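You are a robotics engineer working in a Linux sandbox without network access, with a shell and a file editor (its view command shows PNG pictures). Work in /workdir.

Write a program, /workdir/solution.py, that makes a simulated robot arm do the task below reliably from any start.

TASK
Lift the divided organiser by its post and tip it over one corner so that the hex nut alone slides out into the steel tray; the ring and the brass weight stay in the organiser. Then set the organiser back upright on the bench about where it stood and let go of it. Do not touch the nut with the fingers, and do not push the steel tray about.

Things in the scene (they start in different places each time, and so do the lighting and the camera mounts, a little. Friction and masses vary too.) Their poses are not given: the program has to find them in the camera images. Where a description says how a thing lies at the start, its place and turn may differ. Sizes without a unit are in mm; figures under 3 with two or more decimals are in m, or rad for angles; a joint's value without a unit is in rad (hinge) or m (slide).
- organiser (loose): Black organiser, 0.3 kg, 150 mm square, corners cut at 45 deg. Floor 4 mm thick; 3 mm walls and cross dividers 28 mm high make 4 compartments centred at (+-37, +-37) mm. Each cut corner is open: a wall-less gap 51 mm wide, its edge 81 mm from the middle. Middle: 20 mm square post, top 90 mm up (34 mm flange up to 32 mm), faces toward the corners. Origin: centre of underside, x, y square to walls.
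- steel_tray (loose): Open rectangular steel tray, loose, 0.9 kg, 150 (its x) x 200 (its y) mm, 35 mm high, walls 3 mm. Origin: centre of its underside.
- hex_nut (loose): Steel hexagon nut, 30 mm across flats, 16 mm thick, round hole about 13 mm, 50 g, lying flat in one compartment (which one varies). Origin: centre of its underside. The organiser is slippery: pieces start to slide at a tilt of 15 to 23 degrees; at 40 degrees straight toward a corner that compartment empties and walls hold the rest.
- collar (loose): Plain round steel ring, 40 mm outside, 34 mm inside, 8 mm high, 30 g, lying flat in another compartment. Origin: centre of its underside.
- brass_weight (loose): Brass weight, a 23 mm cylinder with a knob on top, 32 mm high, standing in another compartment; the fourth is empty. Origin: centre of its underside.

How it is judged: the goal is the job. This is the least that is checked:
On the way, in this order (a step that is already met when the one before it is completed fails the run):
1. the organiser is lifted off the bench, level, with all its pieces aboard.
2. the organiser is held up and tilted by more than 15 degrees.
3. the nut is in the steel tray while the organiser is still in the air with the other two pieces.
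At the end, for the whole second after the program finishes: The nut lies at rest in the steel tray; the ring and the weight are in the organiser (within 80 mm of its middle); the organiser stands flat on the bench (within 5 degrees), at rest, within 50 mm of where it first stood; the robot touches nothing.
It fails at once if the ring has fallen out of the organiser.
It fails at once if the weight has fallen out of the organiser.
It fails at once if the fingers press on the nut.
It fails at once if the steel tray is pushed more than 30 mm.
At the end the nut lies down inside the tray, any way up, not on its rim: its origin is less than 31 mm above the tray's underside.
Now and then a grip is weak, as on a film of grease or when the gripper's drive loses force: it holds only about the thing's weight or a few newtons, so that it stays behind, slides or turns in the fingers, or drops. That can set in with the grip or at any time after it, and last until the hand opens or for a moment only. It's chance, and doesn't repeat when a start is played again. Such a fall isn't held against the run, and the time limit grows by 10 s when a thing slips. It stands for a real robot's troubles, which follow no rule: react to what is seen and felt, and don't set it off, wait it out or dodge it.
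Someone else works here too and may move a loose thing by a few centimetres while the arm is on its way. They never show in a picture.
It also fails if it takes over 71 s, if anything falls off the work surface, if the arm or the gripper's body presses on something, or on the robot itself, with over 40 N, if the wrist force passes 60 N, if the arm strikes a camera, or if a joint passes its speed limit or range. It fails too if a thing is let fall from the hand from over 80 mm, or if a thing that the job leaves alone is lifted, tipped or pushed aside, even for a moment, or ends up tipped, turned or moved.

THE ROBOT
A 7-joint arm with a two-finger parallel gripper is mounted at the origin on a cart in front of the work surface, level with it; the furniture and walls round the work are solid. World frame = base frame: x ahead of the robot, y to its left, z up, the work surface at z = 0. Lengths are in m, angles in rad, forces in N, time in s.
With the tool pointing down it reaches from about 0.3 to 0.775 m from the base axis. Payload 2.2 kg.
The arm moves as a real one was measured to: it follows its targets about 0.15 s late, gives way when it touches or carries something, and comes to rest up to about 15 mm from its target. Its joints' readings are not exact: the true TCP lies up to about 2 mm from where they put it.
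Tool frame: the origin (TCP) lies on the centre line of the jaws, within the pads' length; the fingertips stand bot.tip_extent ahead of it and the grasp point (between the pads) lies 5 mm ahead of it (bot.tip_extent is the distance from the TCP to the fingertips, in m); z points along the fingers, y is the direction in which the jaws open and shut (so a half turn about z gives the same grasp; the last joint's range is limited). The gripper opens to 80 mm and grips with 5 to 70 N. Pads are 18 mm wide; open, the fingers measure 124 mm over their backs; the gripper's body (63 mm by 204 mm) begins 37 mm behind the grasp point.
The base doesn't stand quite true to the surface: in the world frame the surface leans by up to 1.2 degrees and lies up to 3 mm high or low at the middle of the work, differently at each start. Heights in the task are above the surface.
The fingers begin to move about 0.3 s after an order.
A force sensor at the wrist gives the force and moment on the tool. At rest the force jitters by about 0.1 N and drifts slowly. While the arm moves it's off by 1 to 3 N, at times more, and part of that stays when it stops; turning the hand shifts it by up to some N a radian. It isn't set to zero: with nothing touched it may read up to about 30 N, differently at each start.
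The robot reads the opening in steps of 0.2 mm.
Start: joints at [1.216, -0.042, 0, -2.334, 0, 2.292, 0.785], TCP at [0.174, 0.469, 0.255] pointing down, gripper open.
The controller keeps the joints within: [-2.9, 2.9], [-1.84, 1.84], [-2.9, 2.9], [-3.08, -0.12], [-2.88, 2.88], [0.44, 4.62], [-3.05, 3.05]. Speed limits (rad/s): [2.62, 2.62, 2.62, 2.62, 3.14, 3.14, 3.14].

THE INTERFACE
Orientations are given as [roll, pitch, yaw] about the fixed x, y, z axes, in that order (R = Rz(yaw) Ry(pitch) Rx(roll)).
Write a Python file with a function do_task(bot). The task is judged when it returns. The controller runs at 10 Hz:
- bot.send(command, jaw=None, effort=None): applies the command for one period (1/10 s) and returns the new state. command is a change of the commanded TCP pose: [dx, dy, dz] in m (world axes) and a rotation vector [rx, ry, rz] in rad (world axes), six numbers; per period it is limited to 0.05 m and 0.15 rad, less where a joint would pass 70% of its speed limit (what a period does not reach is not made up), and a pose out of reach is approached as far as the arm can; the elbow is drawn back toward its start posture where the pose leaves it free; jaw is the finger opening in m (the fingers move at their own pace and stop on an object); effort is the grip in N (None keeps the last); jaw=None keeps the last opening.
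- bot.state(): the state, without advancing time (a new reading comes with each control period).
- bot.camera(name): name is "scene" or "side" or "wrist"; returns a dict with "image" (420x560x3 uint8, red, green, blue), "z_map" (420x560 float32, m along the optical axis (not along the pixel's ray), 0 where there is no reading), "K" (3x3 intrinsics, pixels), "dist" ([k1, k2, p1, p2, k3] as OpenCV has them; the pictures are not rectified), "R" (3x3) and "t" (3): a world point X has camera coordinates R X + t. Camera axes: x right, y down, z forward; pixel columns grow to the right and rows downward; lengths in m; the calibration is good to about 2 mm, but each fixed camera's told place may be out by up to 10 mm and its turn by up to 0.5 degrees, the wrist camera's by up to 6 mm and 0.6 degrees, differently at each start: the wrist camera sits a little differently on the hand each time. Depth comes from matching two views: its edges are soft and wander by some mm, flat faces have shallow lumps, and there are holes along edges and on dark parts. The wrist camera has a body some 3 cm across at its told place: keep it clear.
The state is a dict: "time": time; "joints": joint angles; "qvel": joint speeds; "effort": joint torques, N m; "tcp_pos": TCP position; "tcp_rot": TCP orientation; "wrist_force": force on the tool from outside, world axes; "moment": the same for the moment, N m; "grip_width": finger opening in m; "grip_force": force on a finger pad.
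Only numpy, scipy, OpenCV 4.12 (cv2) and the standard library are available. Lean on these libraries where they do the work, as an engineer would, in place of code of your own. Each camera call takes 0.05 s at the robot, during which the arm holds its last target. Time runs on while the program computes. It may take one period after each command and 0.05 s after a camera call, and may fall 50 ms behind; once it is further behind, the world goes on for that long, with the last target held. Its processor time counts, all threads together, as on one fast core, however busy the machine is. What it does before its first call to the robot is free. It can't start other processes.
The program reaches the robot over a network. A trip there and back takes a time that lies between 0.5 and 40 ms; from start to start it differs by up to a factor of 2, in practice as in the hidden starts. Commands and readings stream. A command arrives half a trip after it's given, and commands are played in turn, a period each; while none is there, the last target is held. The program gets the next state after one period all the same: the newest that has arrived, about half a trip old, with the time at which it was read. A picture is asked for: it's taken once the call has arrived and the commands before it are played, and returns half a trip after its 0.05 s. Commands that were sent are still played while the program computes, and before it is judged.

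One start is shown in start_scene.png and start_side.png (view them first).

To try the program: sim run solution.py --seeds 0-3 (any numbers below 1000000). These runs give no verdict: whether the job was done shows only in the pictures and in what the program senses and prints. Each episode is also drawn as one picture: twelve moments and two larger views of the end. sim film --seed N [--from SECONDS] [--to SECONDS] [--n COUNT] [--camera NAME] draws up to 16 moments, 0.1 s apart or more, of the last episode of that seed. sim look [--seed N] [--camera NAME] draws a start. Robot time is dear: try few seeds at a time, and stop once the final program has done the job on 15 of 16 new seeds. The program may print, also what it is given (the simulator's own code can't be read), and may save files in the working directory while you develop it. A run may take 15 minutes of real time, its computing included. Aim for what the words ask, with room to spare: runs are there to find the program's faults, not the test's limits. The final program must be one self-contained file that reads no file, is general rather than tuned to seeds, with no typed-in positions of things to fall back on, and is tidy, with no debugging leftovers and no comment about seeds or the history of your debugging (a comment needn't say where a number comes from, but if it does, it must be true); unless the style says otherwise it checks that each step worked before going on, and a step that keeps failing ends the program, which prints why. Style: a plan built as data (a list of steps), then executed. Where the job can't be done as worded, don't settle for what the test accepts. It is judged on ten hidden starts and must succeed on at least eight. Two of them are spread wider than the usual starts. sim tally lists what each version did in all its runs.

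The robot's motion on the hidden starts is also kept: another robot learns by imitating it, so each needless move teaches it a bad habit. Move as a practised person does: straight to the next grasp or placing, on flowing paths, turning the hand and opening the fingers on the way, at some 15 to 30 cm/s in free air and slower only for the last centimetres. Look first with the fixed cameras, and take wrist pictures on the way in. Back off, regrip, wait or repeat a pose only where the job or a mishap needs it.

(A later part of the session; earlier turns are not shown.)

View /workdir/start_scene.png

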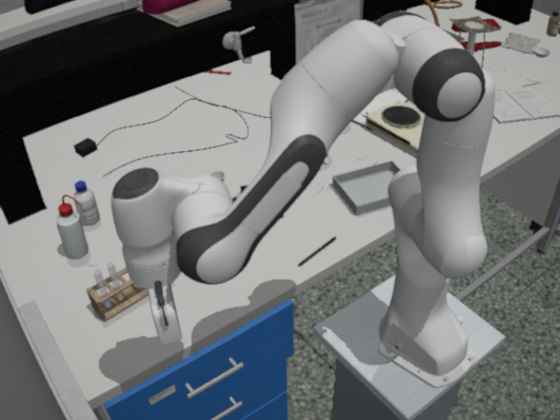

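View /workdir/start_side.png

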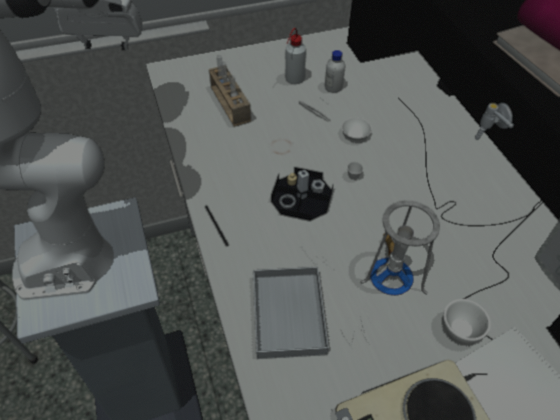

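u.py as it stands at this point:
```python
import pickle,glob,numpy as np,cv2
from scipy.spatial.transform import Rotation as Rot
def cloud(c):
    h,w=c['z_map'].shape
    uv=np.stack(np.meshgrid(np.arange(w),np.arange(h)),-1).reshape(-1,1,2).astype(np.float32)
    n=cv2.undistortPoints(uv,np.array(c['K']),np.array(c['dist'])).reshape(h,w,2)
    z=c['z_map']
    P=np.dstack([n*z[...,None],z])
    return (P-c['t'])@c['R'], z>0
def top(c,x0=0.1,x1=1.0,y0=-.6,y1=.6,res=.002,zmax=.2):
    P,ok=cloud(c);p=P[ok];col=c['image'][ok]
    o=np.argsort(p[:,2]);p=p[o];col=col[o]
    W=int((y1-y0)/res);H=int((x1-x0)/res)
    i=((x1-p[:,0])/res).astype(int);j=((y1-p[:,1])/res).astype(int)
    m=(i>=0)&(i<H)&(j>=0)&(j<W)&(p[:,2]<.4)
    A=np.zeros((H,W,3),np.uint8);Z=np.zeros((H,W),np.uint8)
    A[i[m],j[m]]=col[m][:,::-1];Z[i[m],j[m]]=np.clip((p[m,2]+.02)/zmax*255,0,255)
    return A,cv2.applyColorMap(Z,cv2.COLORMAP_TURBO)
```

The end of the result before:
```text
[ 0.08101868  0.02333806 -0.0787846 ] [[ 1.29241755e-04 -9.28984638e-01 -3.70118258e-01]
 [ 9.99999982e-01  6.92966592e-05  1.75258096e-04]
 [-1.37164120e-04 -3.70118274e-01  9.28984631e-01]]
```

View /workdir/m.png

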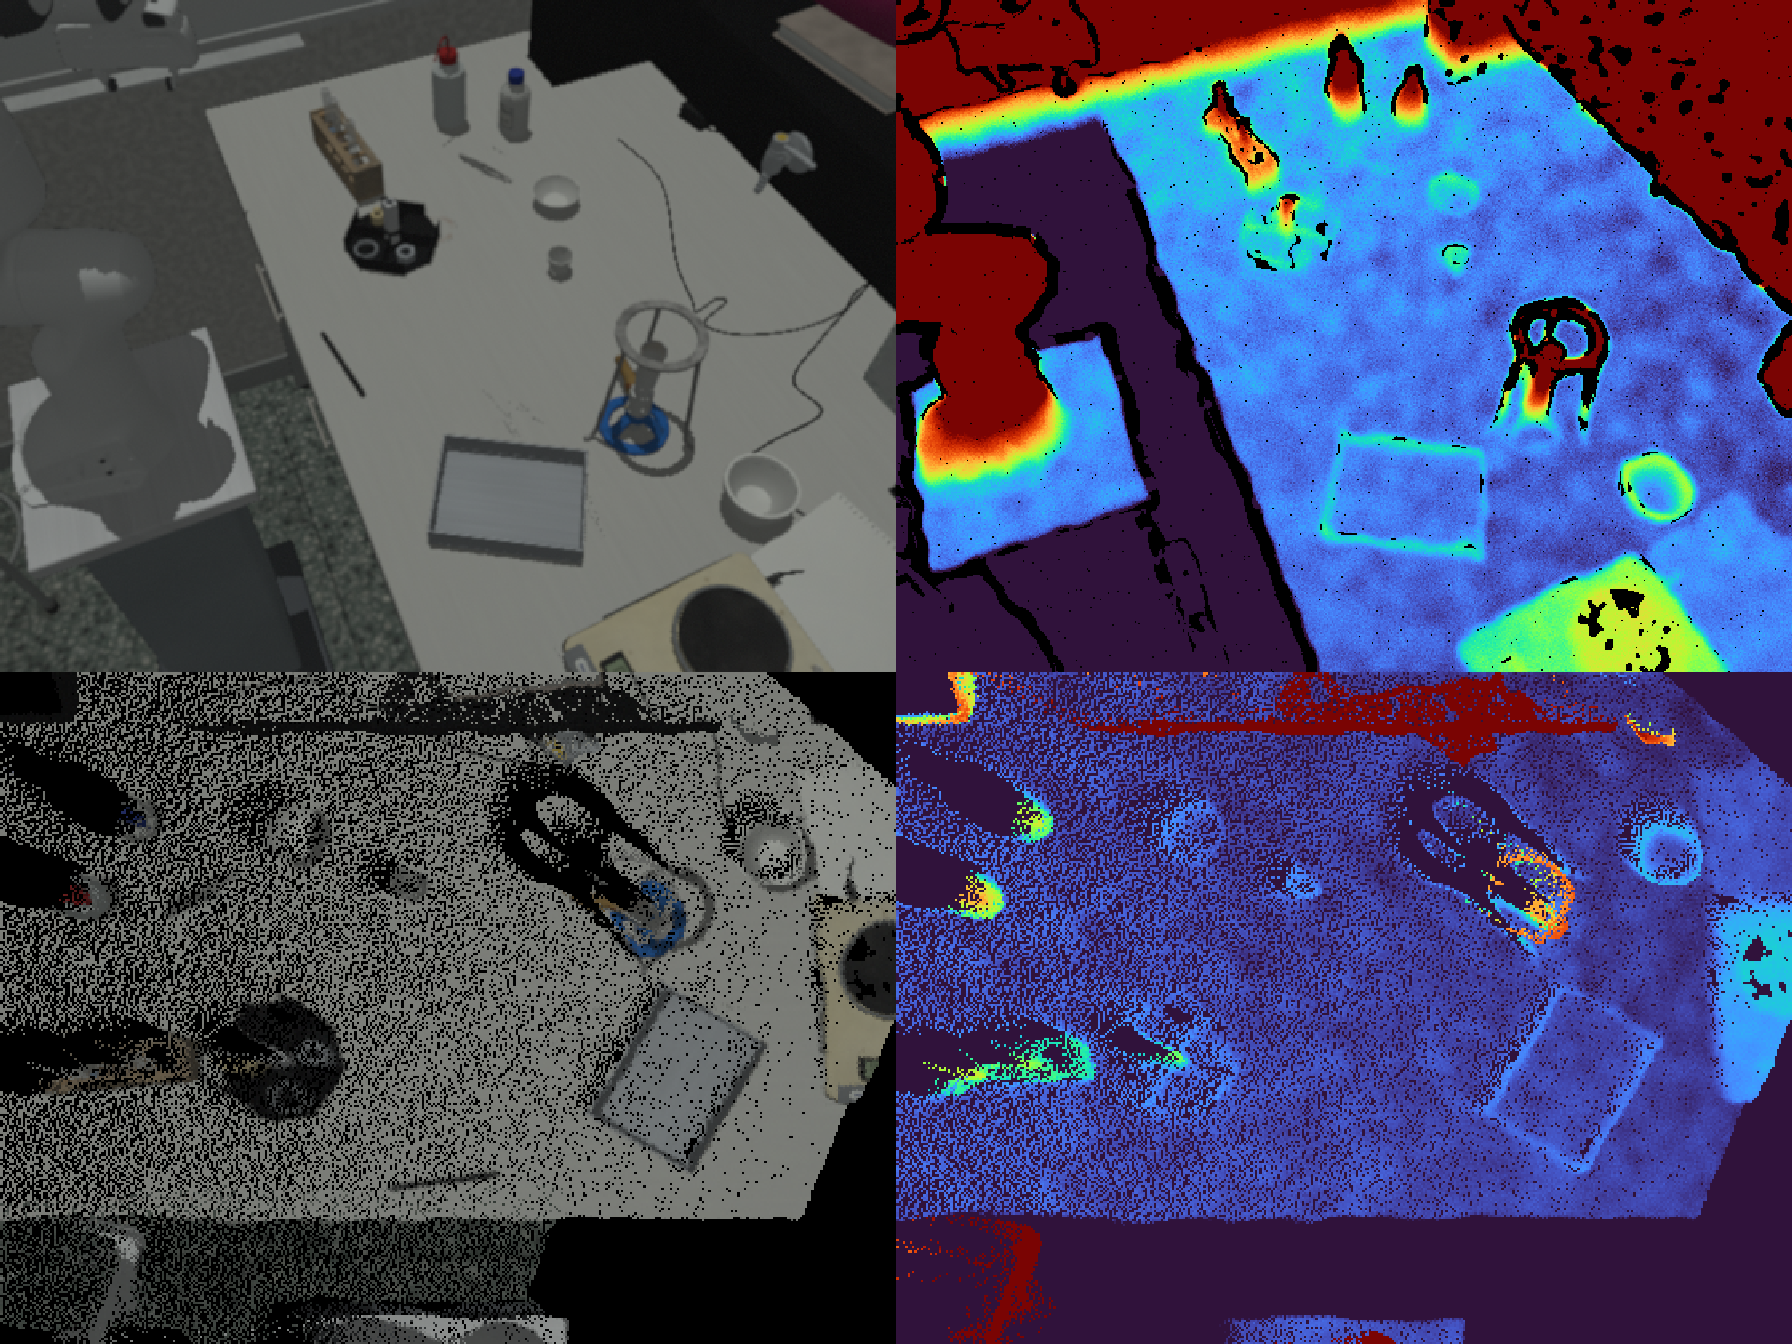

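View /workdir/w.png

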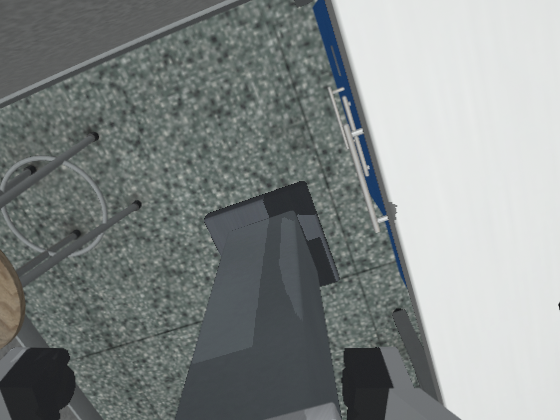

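```bash
cd /workdir; python3 -c "
from u import *
D=[pickle.load(open(f,'rb')) for f in sorted(glob.glob('d/s_*'))]
rows=[]
for d in D:
    c=d['side'];im=c['image'][60:370,150:430,::-1]
    rows.append(cv2.resize(np.clip(im*1.6,0,255).astype(np.uint8),None,fx=2.2,fy=2.2,interpolation=cv2.INTER_CUBIC))
cv2.imwrite('m.png',np.vstack([np.hstack(rows[:3]),np.hstack(rows[3:])]))
rows=[]
for d in D:
    c=d['wrist'];z=c['z_map'][320:]
    Z=cv2.applyColorMap(np.clip((z-.06)/.1*255,0,255).astype(np.uint8),cv2.COLORMAP_TURBO);Z[z==0]=0
    rows.append(np.hstack([np.clip(c['image'][320:,:,::-1]*1.8,0,255).astype(np.uint8),Z]))
cv2.imwrite('w.png',cv2.resize(np.vstack(rows),None,fx=1.6,fy=1.6))
"
```

View /workdir/m.png

View /workdir/w.png

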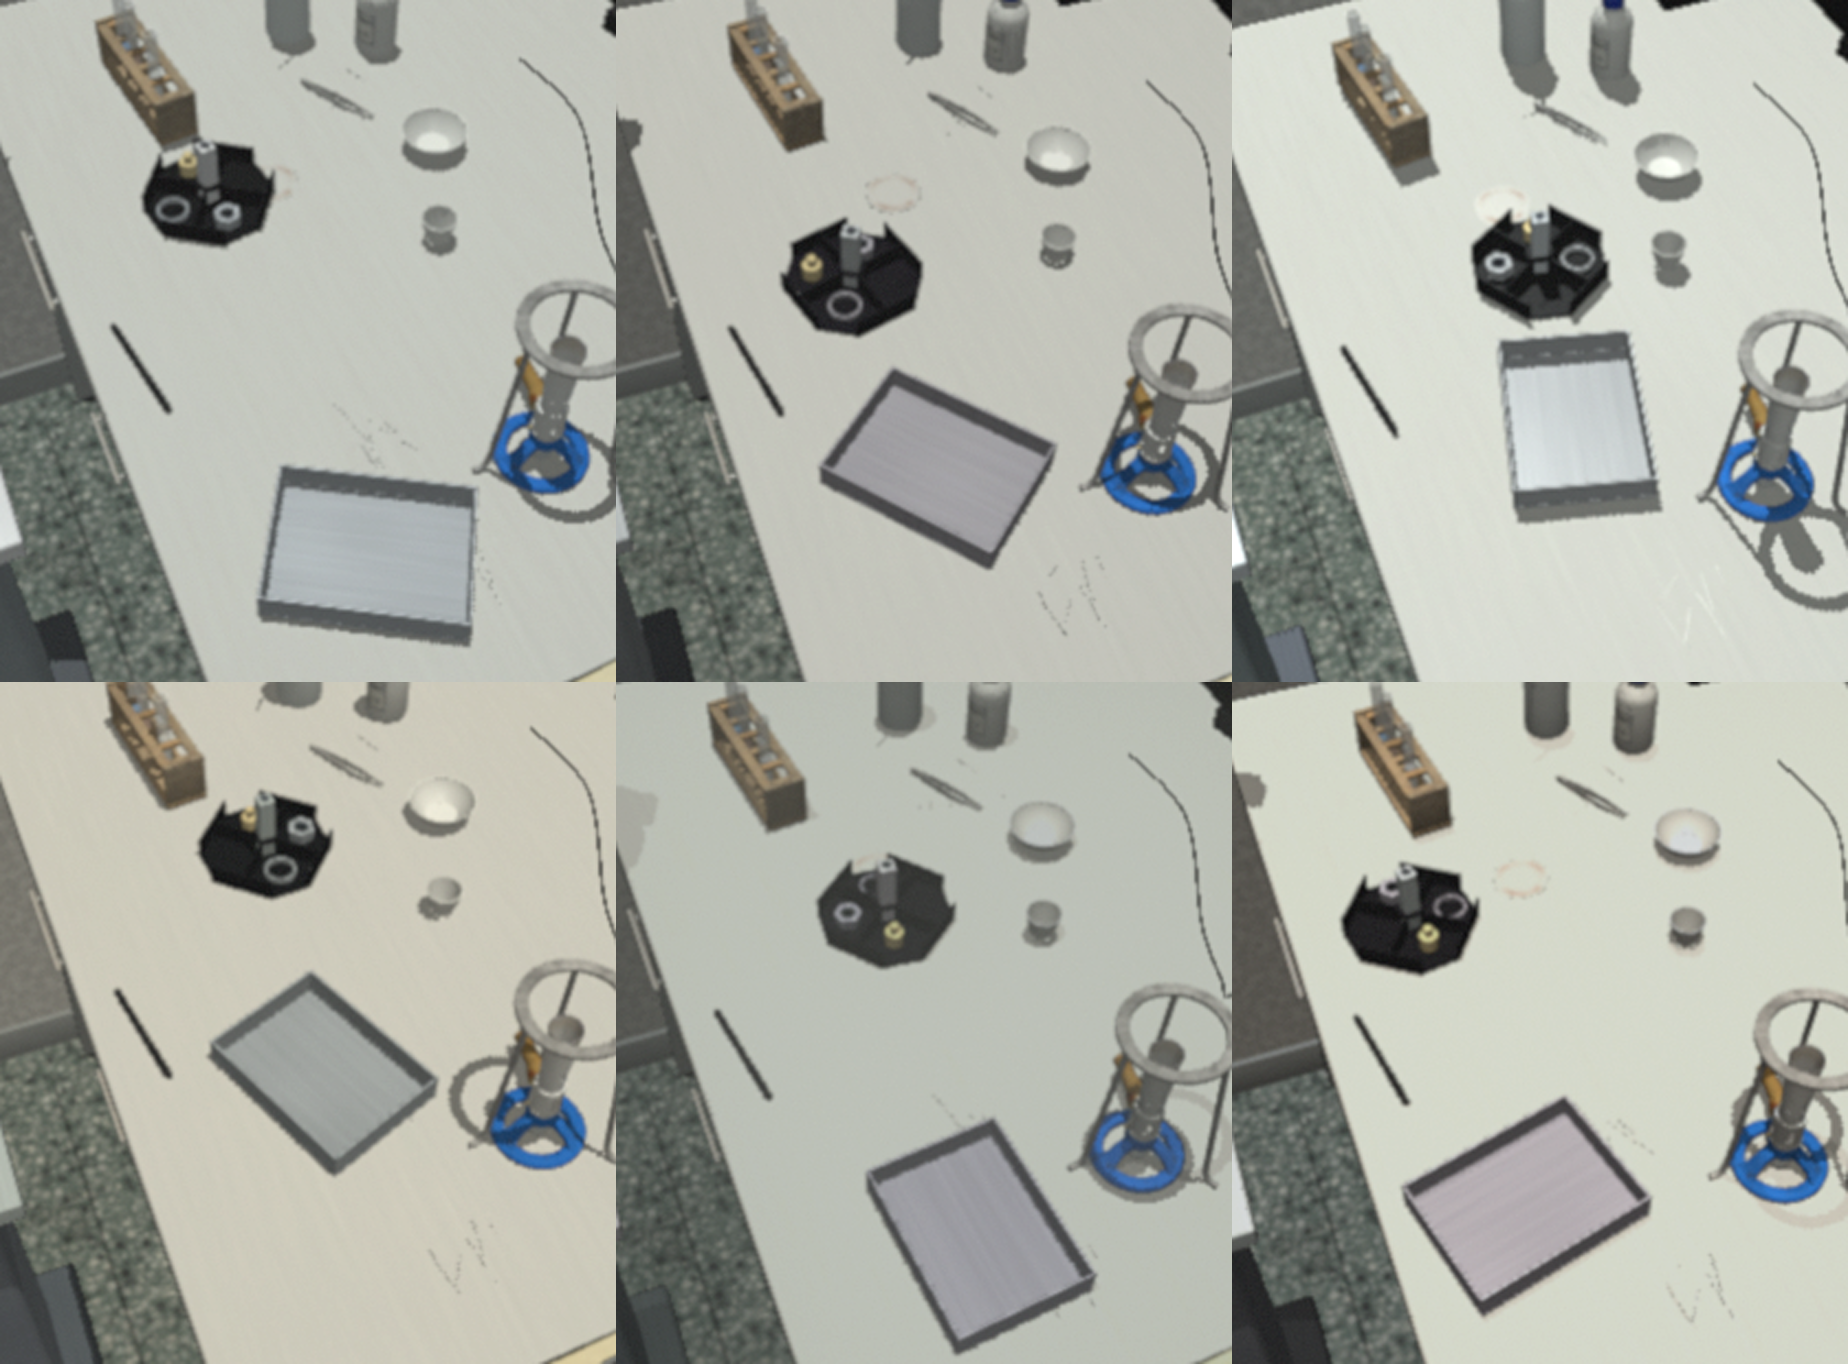

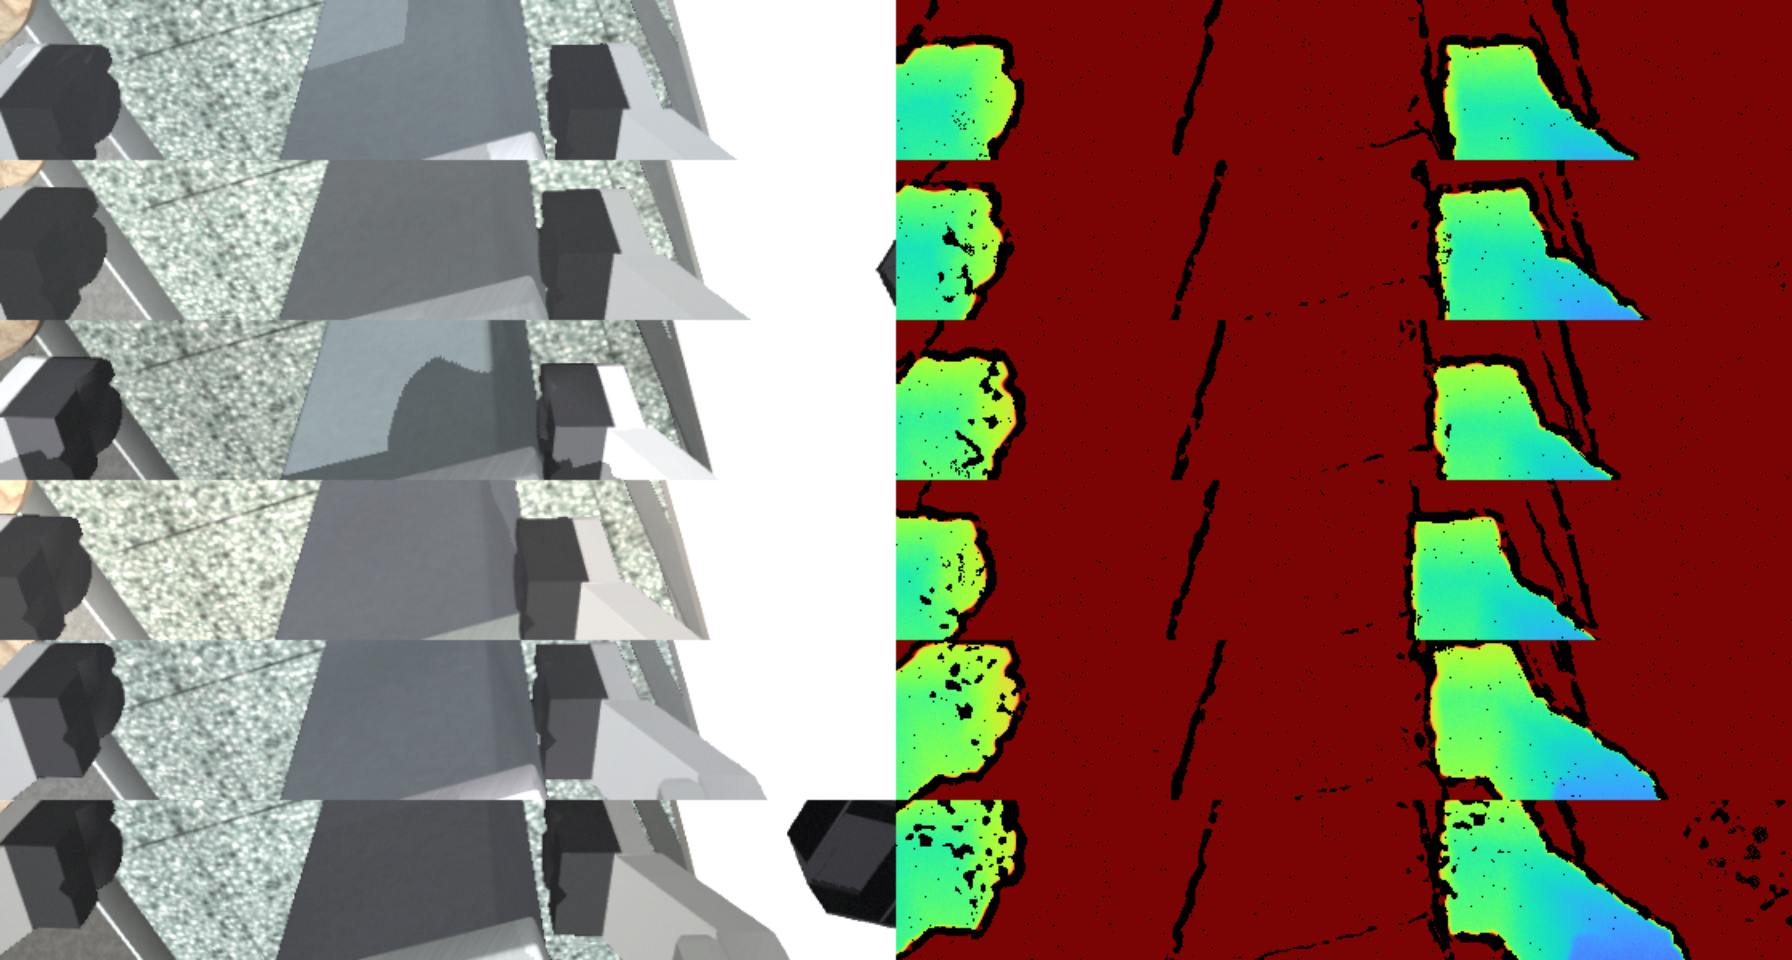

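```bash
cd /workdir; cat > t.py <<'E'
from u import *
D=[pickle.load(open(f,'rb')) for f in sorted(glob.glob('d/s_*'))]
ims=[]
for d in D:
    c=d['wrist'];s=d['state'];R=Rot.from_euler('xyz',s['tcp_rot']).as_matrix()
    P,ok=cloud(c);T=(P-s['tcp_pos'])@R
    m=ok&(c['z_map']<.16)
    p=T[m]*1000
    A=np.zeros((300,1000,3),np.uint8);B=A.copy()
    for k in(-40,0,40):
        cv2.line(A,(500+k*7,0),(500+k*7,300),(90,90,90));cv2.line(B,(500+k*7,0),(500+k*7,300),(90,90,90))
    cv2.line(A,(0,150-63),(1000,150-63),(90,90,90));cv2.line(B,(0,150-95),(1000,150-95),(90,90,90))
    col=cv2.applyColorMap(np.clip((p[:,2]+20)*6,0,255).astype(np.uint8)[:,None],cv2.COLORMAP_TURBO)[:,0]
    j=np.clip(500+p[:,1]*7,0,999).astype(int)
    A[np.clip(150-p[:,0]*7,0,299).astype(int),j]=col
    B[np.clip(150-p[:,2]*7,0,299).astype(int),j]=col
    ims.append(np.hstack([A,B]))
    out=[]
    for sg in(-1,1):
        q=p[(p[:,1]*sg>25)&(p[:,1]*sg<60)]
        tip=np.percentile(q[:,2],99);q=q[q[:,2]>tip-14]
        front=np.median(q[:,0]); f=q[abs(q[:,0]-front)<2]
        out+=[tip,front,sg*np.percentile(sg*f[:,1],2)]
    print(np.round(out,1))
cv2.imwrite('m.png',np.vstack(ims))
E
python3 t.py
```

View /workdir/m.png

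```text
[ 16.3   1.7 -37.4  17.3   5.2  42.1]
[ 18.3   2.7 -39.5  18.1   8.2  40.2]
[ 24.1  -5.9 -39.4  24.   -6.   40.7]
[ 19.1   0.4 -43.6  22.4  -2.6  36.2]
[ 25.3   3.4 -40.3  23.7   8.3  40.5]
[ 19.9   9.3 -38.3  19.7  12.2  41.4]
```

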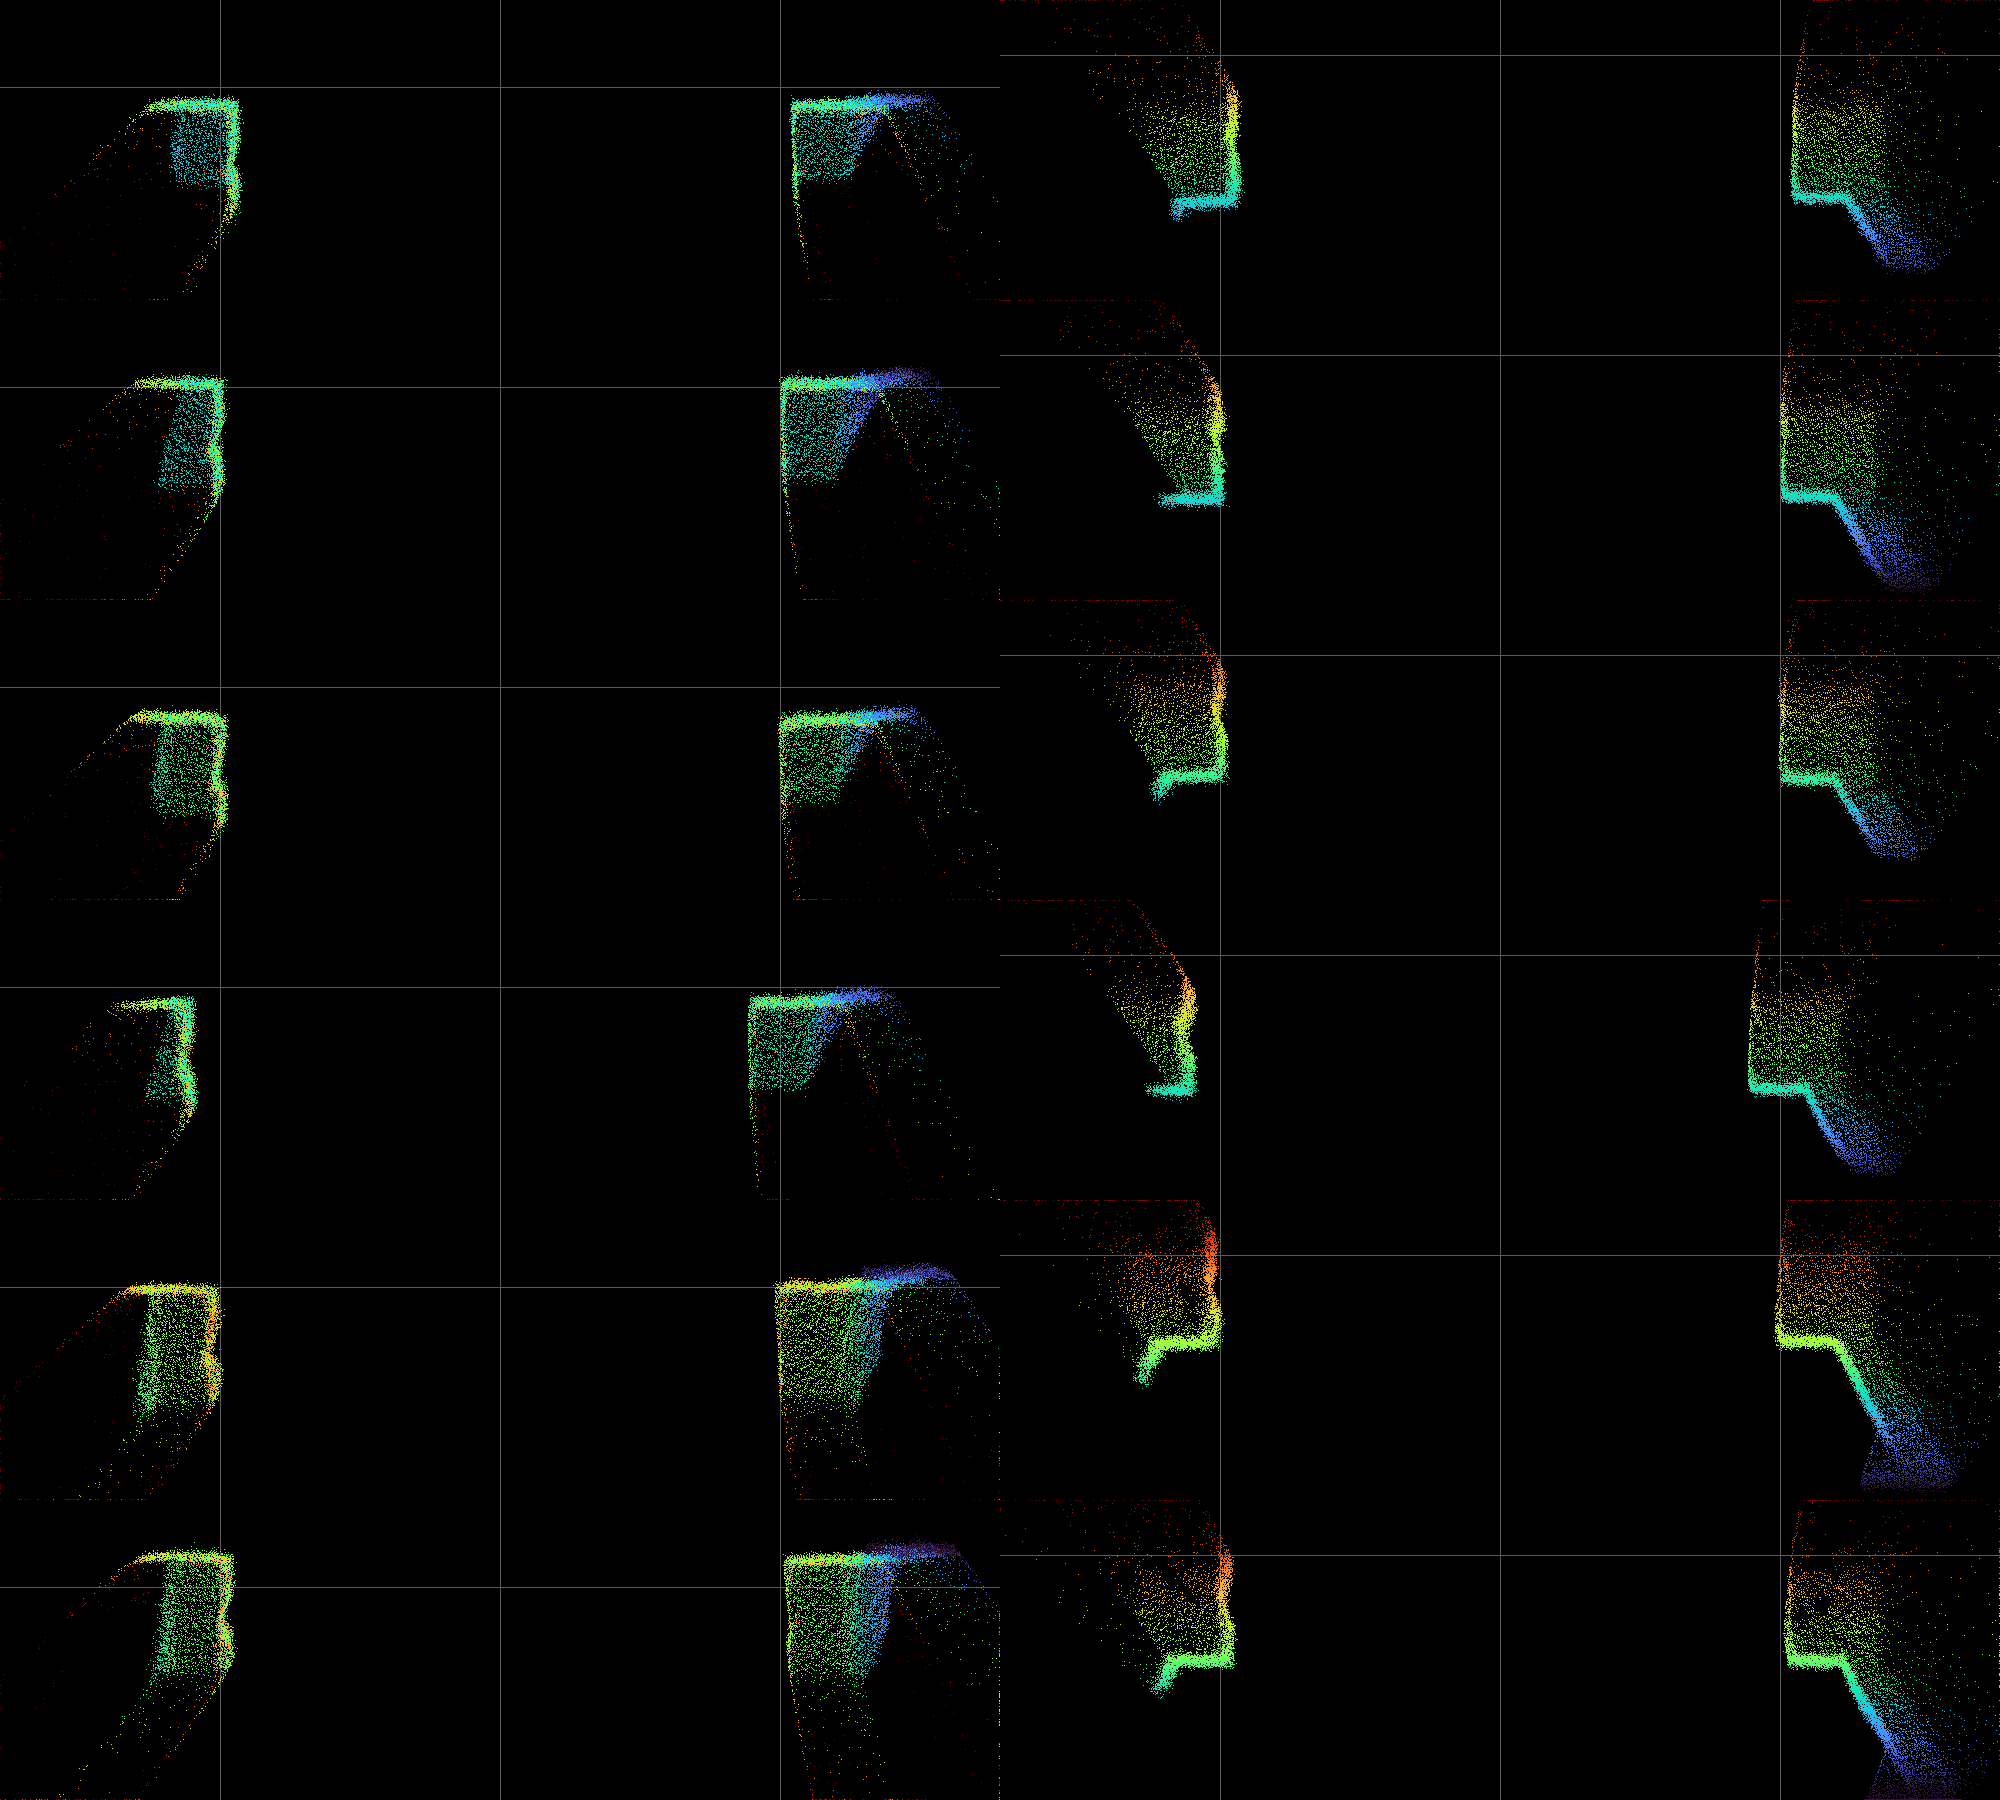

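```bash
cd /workdir; cat > p_vision.py <<'E'
"""Tip the hex nut out of the divided organiser into the steel tray, then put the organiser back.

The side camera finds the bench, the organiser, the tray and the clutter; the wrist camera
refines the organiser on the way in and watches it in the hand. PLAN, at the end of the file,
lists the steps. Lengths are in m, angles in rad, forces in N.
"""
from collections import deque, namedtuple
from itertools import product

import cv2
import numpy as np
from scipy.spatial import cKDTree
from scipy.spatial.transform import Rotation

cv2.setNumThreads(1)

# The things. The organiser's frame has its axes through the open corners, square to the post.
LIP = 0.081                 # middle to an open corner's edge
ORGANISER_RADIUS = 0.085
FLOOR = 0.004
POST_WIDTH, POST_TOP = 0.020, 0.090
POCKET = 0.037 * np.sqrt(2)  # middle to a compartment's centre
TRAY_HALF, TRAY_RIM = np.array([0.075, 0.100]), 0.035

# The hand.
PERIOD = 0.1
PAD_HALF_WIDTH = 0.009
GRASP_POINT = 0.005
REACH = (0.25, 0.80)

UP = np.array([0.0, 0.0, 1.0])


class Trouble(Exception):
    """A step did not work."""


# ---------------------------------------------------------------- geometry

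class Pose(namedtuple("Pose", "p R")):
    """A rigid transform: position and rotation matrix."""

    def __matmul__(self, other):
        return Pose(self.p + self.R @ other.p, self.R @ other.R)

    def inverse(self):
        return Pose(-self.R.T @ self.p, self.R.T)

    def apply(self, points):
        return np.asarray(points) @ self.R.T + self.p

    def shifted(self, offset):
        return Pose(self.p + offset, self.R)

    @property
    def yaw(self):
        return np.arctan2(self.R[1, 0], self.R[0, 0])


def turn(vector):
    return cv2.Rodrigues(np.asarray(vector, float))[0]


def turn_between(start, end):
    return Rotation.from_matrix(end @ start.T).as_rotvec()


def heading(angle):
    return np.array([np.cos(angle), np.sin(angle), 0.0])


def wrap(angle):
    return (angle + np.pi) % (2 * np.pi) - np.pi


def lean(a, b):
    """Angle between two poses' z axes."""
    return np.arccos(np.clip(a.R[:, 2] @ b.R[:, 2], -1, 1))


class Bench:
    """The work surface as a plane z = a x + b y + c."""

    def __init__(self, coefficients):
        self.coefficients = coefficients
        self.R = turn([coefficients[1], -coefficients[0], 0.0])

    @classmethod
    def fit(cls, points):
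        radius = np.hypot(points[:, 0], points[:, 1])
        points = points[(points[:, 0] > REACH[0]) & (radius < REACH[1]) & (abs(points[:, 2]) < 0.05)]
        if len(points) < 500:
            raise Trouble("the bench is not in view")
        basis = np.c_[points[:, :2], np.ones(len(points))]
        coefficients = np.array([0.0, 0.0, np.median(points[:, 2])])
        for band in (0.02, 0.012, 0.008, 0.006):
            near = abs(basis @ coefficients - points[:, 2]) < band
            coefficients = np.linalg.lstsq(basis[near], points[near, 2], rcond=None)[0]
        return cls(coefficients)

    def level(self, xy):
        return xy[..., :2] @ self.coefficients[:2] + self.coefficients[2]

    def height(self, points):
        return points[..., 2] - self.level(points)

    def pose(self, xy, yaw, height=0.0):
        return Pose(np.array([xy[0], xy[1], self.level(np.asarray(xy)) + height]), self.R @ turn(UP * yaw))


# ---------------------------------------------------------------- vision

class View:
    """One picture. `offset` corrects the camera's told place, in world axes."""

    def __init__(self, picture, offset=np.zeros(3)):
        self.image, self.depth = picture["image"], picture["z_map"]
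        self.K, self.dist, self.R = (np.asarray(picture[key], float) for key in ("K", "dist", "R"))
        self.t = picture["t"] - self.R @ offset
        self.centre = -self.R.T @ self.t
        self.grey = cv2.cvtColor(self.image, cv2.COLOR_RGB2GRAY).astype(np.float32)

    def project(self, points):
        """Pixels and depths of world points. These lenses distort radially only."""
        local = points @ self.R.T + self.t
        depth = np.maximum(local[..., 2], 0.01)
        flat = local[..., :2] / depth[..., None]
        r2 = np.minimum((flat ** 2).sum(-1, keepdims=True), 1.0)
        flat = flat * (1 + r2 * (self.dist[0] + r2 * (self.dist[1] + r2 * self.dist[4])))
        return flat * self.K[[0, 1], [0, 1]] + self.K[:2, 2], depth

    def cloud(self, step):
        """World points of every step-th pixel that has a depth."""
        rows, columns = np.nonzero(self.depth[::step, ::step])
        pixels = np.c_[columns, rows].astype(np.float32) * step
        rays = cv2.undistortPoints(pixels[:, None], self.K, self.dist)[:, 0]
        depth = self.depth[rows * step, columns * step]
        return (np.c_[rays * depth[:, None], depth] - self.t) @ self.R

    @staticmethod
    def sample(layer, pixels, mode=cv2.INTER_LINEAR):
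        """A layer's values at a 2-D array of pixels; 0 outside the picture."""
        return cv2.remap(layer, pixels.astype(np.float32), None, mode)

    def visible(self, points, margin):
        """Which of a 2-D array of points are in the picture with nothing `margin` in front of them."""
        pixels, depth = self.project(points)
        nearest = cv2.erode(np.where(self.depth > 0, self.depth, np.float32(9)), np.ones((7, 7), np.uint8))
        return self.sample(nearest, pixels, cv2.INTER_NEAREST) > depth - margin


def prism(outline, bottom, top):
    return np.array([[[x, y, z] for x, y in outline] for z in (bottom, top)])


def box(x0, x1, y0, y1, bottom, top):
    return prism([(x0, y0), (x1, y0), (x1, y1), (x0, y1)], bottom, top)


class Shape:
    """A thing's dark parts as convex prisms, with points spaced along their edges."""

    def __init__(self, parts, spacing):
        self.parts = [part.reshape(-1, 3) for part in parts]
        points, tangents = [], []
        for bottom, top in parts:
            starts = np.r_[bottom, top, bottom]
            ends = np.r_[np.roll(bottom, 1, 0), np.roll(top, 1, 0), top]
            for start, end in zip(starts, ends):
                length = np.linalg.norm(end - start)
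                count = int(length / spacing)
                points += [start + (end - start) * (i + 0.5) / count for i in range(count)]
                tangents += [(end - start) / length] * count
        self.points, self.tangents = np.array(points), np.array(tangents)

    def outline(self, view, pose):
        """The edge points on the silhouette, and their outward normals in the picture."""
        zoom = 2
        mask = np.zeros(np.multiply(view.grey.shape, zoom), np.uint8)
        for part in self.parts:
            corners = np.round(view.project(pose.apply(part))[0] * zoom * 8).astype(np.int32)
            cv2.fillConvexPoly(mask, cv2.convexHull(corners), 1, shift=3)
        points = pose.apply(self.points)
        pixels = view.project(points)[0]
        along = view.project(points + 0.001 * self.tangents @ pose.R.T)[0] - pixels
        normals = along[:, ::-1] * [1, -1] / (np.linalg.norm(along, axis=1, keepdims=True) + 1e-9)
        probes = pixels[:, None] + normals[:, None] * np.array([[0.9], [-0.9]])
        ahead, behind = view.sample(mask, probes * zoom, cv2.INTER_NEAREST).T.astype(int)
        side = behind - ahead
        return self.points[side != 0], (normals * side[:, None])[side != 0]


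def organiser_shape():
    half, end, wall, top = 0.075, LIP * np.sqrt(2) - 0.075, 0.003, 0.028
    quarters = [turn(UP * (k + 0.5) * np.pi / 2) for k in range(4)]
    rim = np.concatenate([np.array([[half, -end, 0], [half, end, 0]]) @ R.T for R in quarters])
    walls = [box(half - wall, half, -end, end, 0, top) @ R.T for R in quarters]
    dividers = [box(-half, half, -wall / 2, wall / 2, 0, top) @ R.T for R in quarters[:2]]
    return Shape([prism(rim[:, :2], 0, FLOOR)] + walls + dividers, 0.006)


def tray_shape():
    (x, y), wall = TRAY_HALF, 0.003
    return Shape([box(x - wall, x, -y, y, 0, TRAY_RIM), box(-x, wall - x, -y, y, 0, TRAY_RIM),
                  box(-x, x, y - wall, y, 0, TRAY_RIM), box(-x, x, -y, wall - y, 0, TRAY_RIM)], 0.008)


ORGANISER, TRAY = organiser_shape(), tray_shape()
SLIDING, UPRIGHT, FREE = [0, 1, 5], [0, 1, 2, 5], [0, 1, 2, 3, 4, 5]  # freedoms: shifts, then turns
Fit = namedtuple("Fit", "pose match seen")


def fit_outline(view, shape, pose, freedoms, ranges=(0.015, 0.008, 0.004, 0.003)):
    """Pull a shape's silhouette onto the dark-to-light edges of the picture, searching within each
    range in turn. `seen` is the share of the outline in view, `match` the share of that on an edge."""
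    brightness = np.sqrt(view.grey)
    focal = view.K[0, 0]
    for search in ranges:
        local, normals = shape.outline(view, pose)
        if len(local) < 30:
            return Fit(pose, 0.0, 0.0)
        points = pose.apply(local)
        pixels, depth = view.project(points)
        metres_per_pixel = np.median(depth) / focal
        reach = max(3, int(search / metres_per_pixel))
        offsets = np.arange(-reach, reach + 1)
        profile = view.sample(brightness, pixels[:, None] + normals[:, None] * offsets[:, None])
        clear = view.visible(points[None], 0.045)[0] & (profile.min(1) > 0)
        rise = profile[:, 2:] - profile[:, :-2]
        rows = np.arange(len(rise))
        peak = np.argmax(rise[:, 1:-1], axis=1) + 1
        before, best, after = (rise[rows, peak + k] for k in (-1, 0, 1))
        gap = offsets[peak + 1] + np.clip((after - before) / (2 * (2 * best - before - after) + 1e-6), -1, 1)
        found = clear & (best > 0.8)
        if found.sum() < 20:
            return Fit(pose, 0.0, clear.mean())
        arms = points - pose.p
        motions = [pose.R[:, k] if k < 3 else np.cross(pose.R[:, k - 3], arms) for k in freedoms]
        slopes = np.stack([((view.project(points + 1e-4 * m)[0] - pixels) * normals).sum(1) * 1e4
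                           for m in motions], axis=1)
        damping = np.diag([1e4 if k < 3 else 1e2 for k in freedoms])
        step = np.zeros(len(freedoms))
        for scale in np.geomspace(reach, max(0.7, reach / 8), 5):
            weights = found / (1 + ((gap - slopes @ step) / scale) ** 2) ** 2
            step = np.linalg.solve((slopes.T * weights) @ slopes + damping, (slopes.T * weights) @ gap)
        change = np.zeros(6)
        change[freedoms] = step
        pose = pose @ Pose(change[:3], turn(change[3:]))
    on_edge = found & (abs(gap - slopes @ step) < max(1.0, 0.001 / metres_per_pixel))
    return Fit(pose, on_edge.sum() / clear.sum(), clear.mean())


class Plan:
    """A picture redrawn from above, as it would be if everything lay `height` over the bench."""
    CELL = 0.004

    def __init__(self, view, bench, height, near=None):
        low, high = ((0.15, -0.6), (0.85, 0.6)) if near is None else (near[:2] - 0.22, near[:2] + 0.22)
        xy = np.stack(np.meshgrid(*(np.arange(a, b, self.CELL) for a, b in zip(low, high)), indexing="ij"), -1)
        self.points = np.dstack([xy, bench.level(xy) + height])
        pixels, depth = view.project(self.points)
        self.grey = view.sample(view.grey, pixels)
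        measured = view.sample(view.depth, pixels, cv2.INTER_NEAREST)
        self.known = (self.grey > 0) & ((measured == 0) | (abs(measured - depth) < 0.05))
        self.bench_grey = np.percentile(self.grey[self.known], 70) if self.known.any() else 255.0

    @classmethod
    def cells(cls, radius):
        """Coordinates of the cells of a square kernel."""
        line = np.arange(-round(radius / cls.CELL), round(radius / cls.CELL) + 1) * cls.CELL
        return np.stack(np.meshgrid(line, line, indexing="ij"), -1)

    def best_place(self, evidence, kernel):
        score = cv2.filter2D(evidence.astype(np.float32), -1, kernel.astype(np.float32),
                             borderType=cv2.BORDER_CONSTANT)
        cell = np.unravel_index(np.argmax(score), score.shape)
        return score[cell], self.points[cell]


def find_organiser(view, bench, freedoms, near=None):
    """The best fit of the organiser standing on the bench: a black disc on a light ground."""
    plan = Plan(view, bench, 0.015, near)
    radius = np.linalg.norm(Plan.cells(0.11), axis=-1)
    disc, surround = radius < 0.078, (radius > 0.09) & (radius < 0.11)
    dark = plan.known * np.where(plan.grey < 0.38 * plan.bench_grey, 1.0, -1.0)
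    _, place = plan.best_place(dark, disc / disc.sum() - 0.5 * surround / surround.sum())
    fits = [fit_outline(view, ORGANISER, bench.pose(place, yaw), SLIDING, (0.02, 0.01, 0.005))
            for yaw in np.arange(4) * np.pi / 8]
    return fit_outline(view, ORGANISER, max(fits, key=lambda fit: fit.match).pose, freedoms, (0.008, 0.005, 0.003))


def find_tray(view, bench, near=None):
    """The best fit of the tray: a rectangle of walls darker than its floor and the bench."""
    plan = Plan(view, bench, TRAY_RIM / 2, near)
    bands = cv2.morphologyEx(plan.grey, cv2.MORPH_BLACKHAT, np.ones((13, 13), np.uint8))
    evidence = plan.known * np.clip(bands / plan.bench_grey, 0, 0.3)
    guesses = []
    for yaw in np.arange(24) * np.pi / 24:
        outside = (abs(Plan.cells(0.135) @ turn(UP * yaw)[:2, :2]) - TRAY_HALF).max(-1)
        walls, floor = abs(outside) < 0.007, outside < -0.025
        score, place = plan.best_place(evidence, walls / walls.sum() - 0.5 * floor / floor.sum())
        guesses.append((score, bench.pose(place, yaw)))
    guesses.sort(key=lambda guess: -guess[0])
    return max((fit_outline(view, TRAY, pose, SLIDING) for _, pose in guesses[:3]), key=lambda fit: fit.match)


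def wrist_camera_offset(view, hand, opening, tip_extent):
    """What to add to the wrist camera's told place, in tool axes, so that it sees the open pads where
    they are: their sides give x, their gripping faces y and their back ends z."""
    points = hand.inverse().apply(view.cloud(1)[:])
    points = points[(abs(points) < [0.025, opening / 2 + 0.018, 0.022]).all(1)]

    def densest(values):
        counts, edges = np.histogram(values, np.arange(-0.06, 0.06, 0.0005))
        middle = edges[np.argmax(np.convolve(counts, [1, 2, 1], "same"))] + 0.00025
        return np.median(values[abs(values - middle) < 0.001])

    if min((points[:, 1] > 0).sum(), (points[:, 1] < 0).sum()) < 200:
        return np.zeros(3)
    side = densest(points[:, 0])
    flank = points[abs(points[:, 0] - side) < 0.001, 1]
    middle = (np.percentile(flank[flank > 0], 2) + np.percentile(flank[flank < 0], 98)) / 2
    ends = (points[:, 0] < side - 0.002) & (abs(abs(points[:, 1] - middle) - opening / 2 - 0.004) < 0.002)
    back = densest(points[ends, 2]) if ends.sum() > 30 else 2 * GRASP_POINT - tip_extent
    return np.clip([PAD_HALF_WIDTH - side, -middle, 2 * GRASP_POINT - tip_extent - back], -0.008, 0.008)
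E
cat > t.py <<'E'
import pickle,glob,time
from p_vision import *
def draw(im,v,shape,pose,z=1,col=(0,0,255)):
    l,n=shape.outline(v,pose)
    for p in v.project(pose.apply(l))[0]: cv2.circle(im,tuple(int(a) for a in (p+.5)*z),1,col,-1)
if __name__=='__main__':
  ims=[]
  for f in sorted(glob.glob('d/s_*')):
    d=pickle.load(open(f,'rb'));s=d['state']
    t=time.process_time();v=View(d['side']);b=Bench.fit(v.cloud(3));t1=time.process_time()
    o=find_organiser(v,b,SLIDING);t2=time.process_time();tr=find_tray(v,b);t3=time.process_time()
    off=wrist_camera_offset(View(d['wrist']),Pose(s['tcp_pos'],Rotation.from_euler('xyz',s['tcp_rot']).as_matrix()),s['grip_width'],d['tip']);t4=time.process_time()
    print(b.coefficients.round(4),o.pose.p.round(3),round(o.pose.yaw,2),np.round(o[1:],2),tr.pose.p.round(3),round(tr.pose.yaw,2),np.round(tr[1:],2),(off*1000).round(1),np.diff([t,t1,t2,t3,t4]).round(3))
    im=cv2.resize(np.clip(v.image[...,::-1]*1.6,0,255).astype(np.uint8),None,fx=2.2,fy=2.2)
    draw(im,v,ORGANISER,o.pose,2.2);draw(im,v,TRAY,tr.pose,2.2)
    ims.append(im[200:820,330:930])
  cv2.imwrite('m.png',np.vstack([np.hstack(ims[:3]),np.hstack(ims[3:])]))
E
OMP_NUM_THREADS=1 python3 t.py
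```

View /workdir/m.png

```text
[-0.006   0.0141  0.0029] [0.482 0.226 0.003] 0.19 [0.92 0.89] [ 0.455 -0.311 -0.004] 1.04 [0.85 1.  ] [ 2.7 -2.2  3.6] [0.007 0.039 0.087 0.043]
[ 0.0223 -0.0019 -0.0263] [ 0.48   0.097 -0.016] 1.02 [0.85 0.91] [ 0.477 -0.194 -0.015] 0.7 [0.74 1.  ] [-0.4 -0.5  3.3] [0.005 0.033 0.082 0.034]
[ 0.0117  0.0186 -0.0033] [0.581 0.112 0.006] -0.22 [0.82 0.95] [ 0.525 -0.128  0.   ] 2.87 [0.64 1.  ] [ 4.6 -0.5  0.3] [0.005 0.032 0.084 0.037]
[-0.0175 -0.0036  0.0038] [ 0.559  0.219 -0.007] 0.04 [0.82 0.91] [ 0.492 -0.133 -0.004] 0.35 [0.77 1.  ] [2.2 3.8 2.1] [0.005 0.033 0.084 0.038]
[-0.0152  0.0003  0.0048] [ 0.547  0.143 -0.003] -0.09 [0.98 0.96] [ 0.474 -0.302 -0.003] 0.08 [0.74 1.  ] [ 0.2  0.2 -4.7] [0.005 0.033 0.085 0.035]
[0.0005 0.0212 0.0046] [0.413 0.194 0.009] 0.17 [0.82 0.97] [ 0.41  -0.228  0.   ] 1.81 [0.7 1. ] [-4.1 -1.5 -2. ] [0.006 0.034 0.087 0.037]
```

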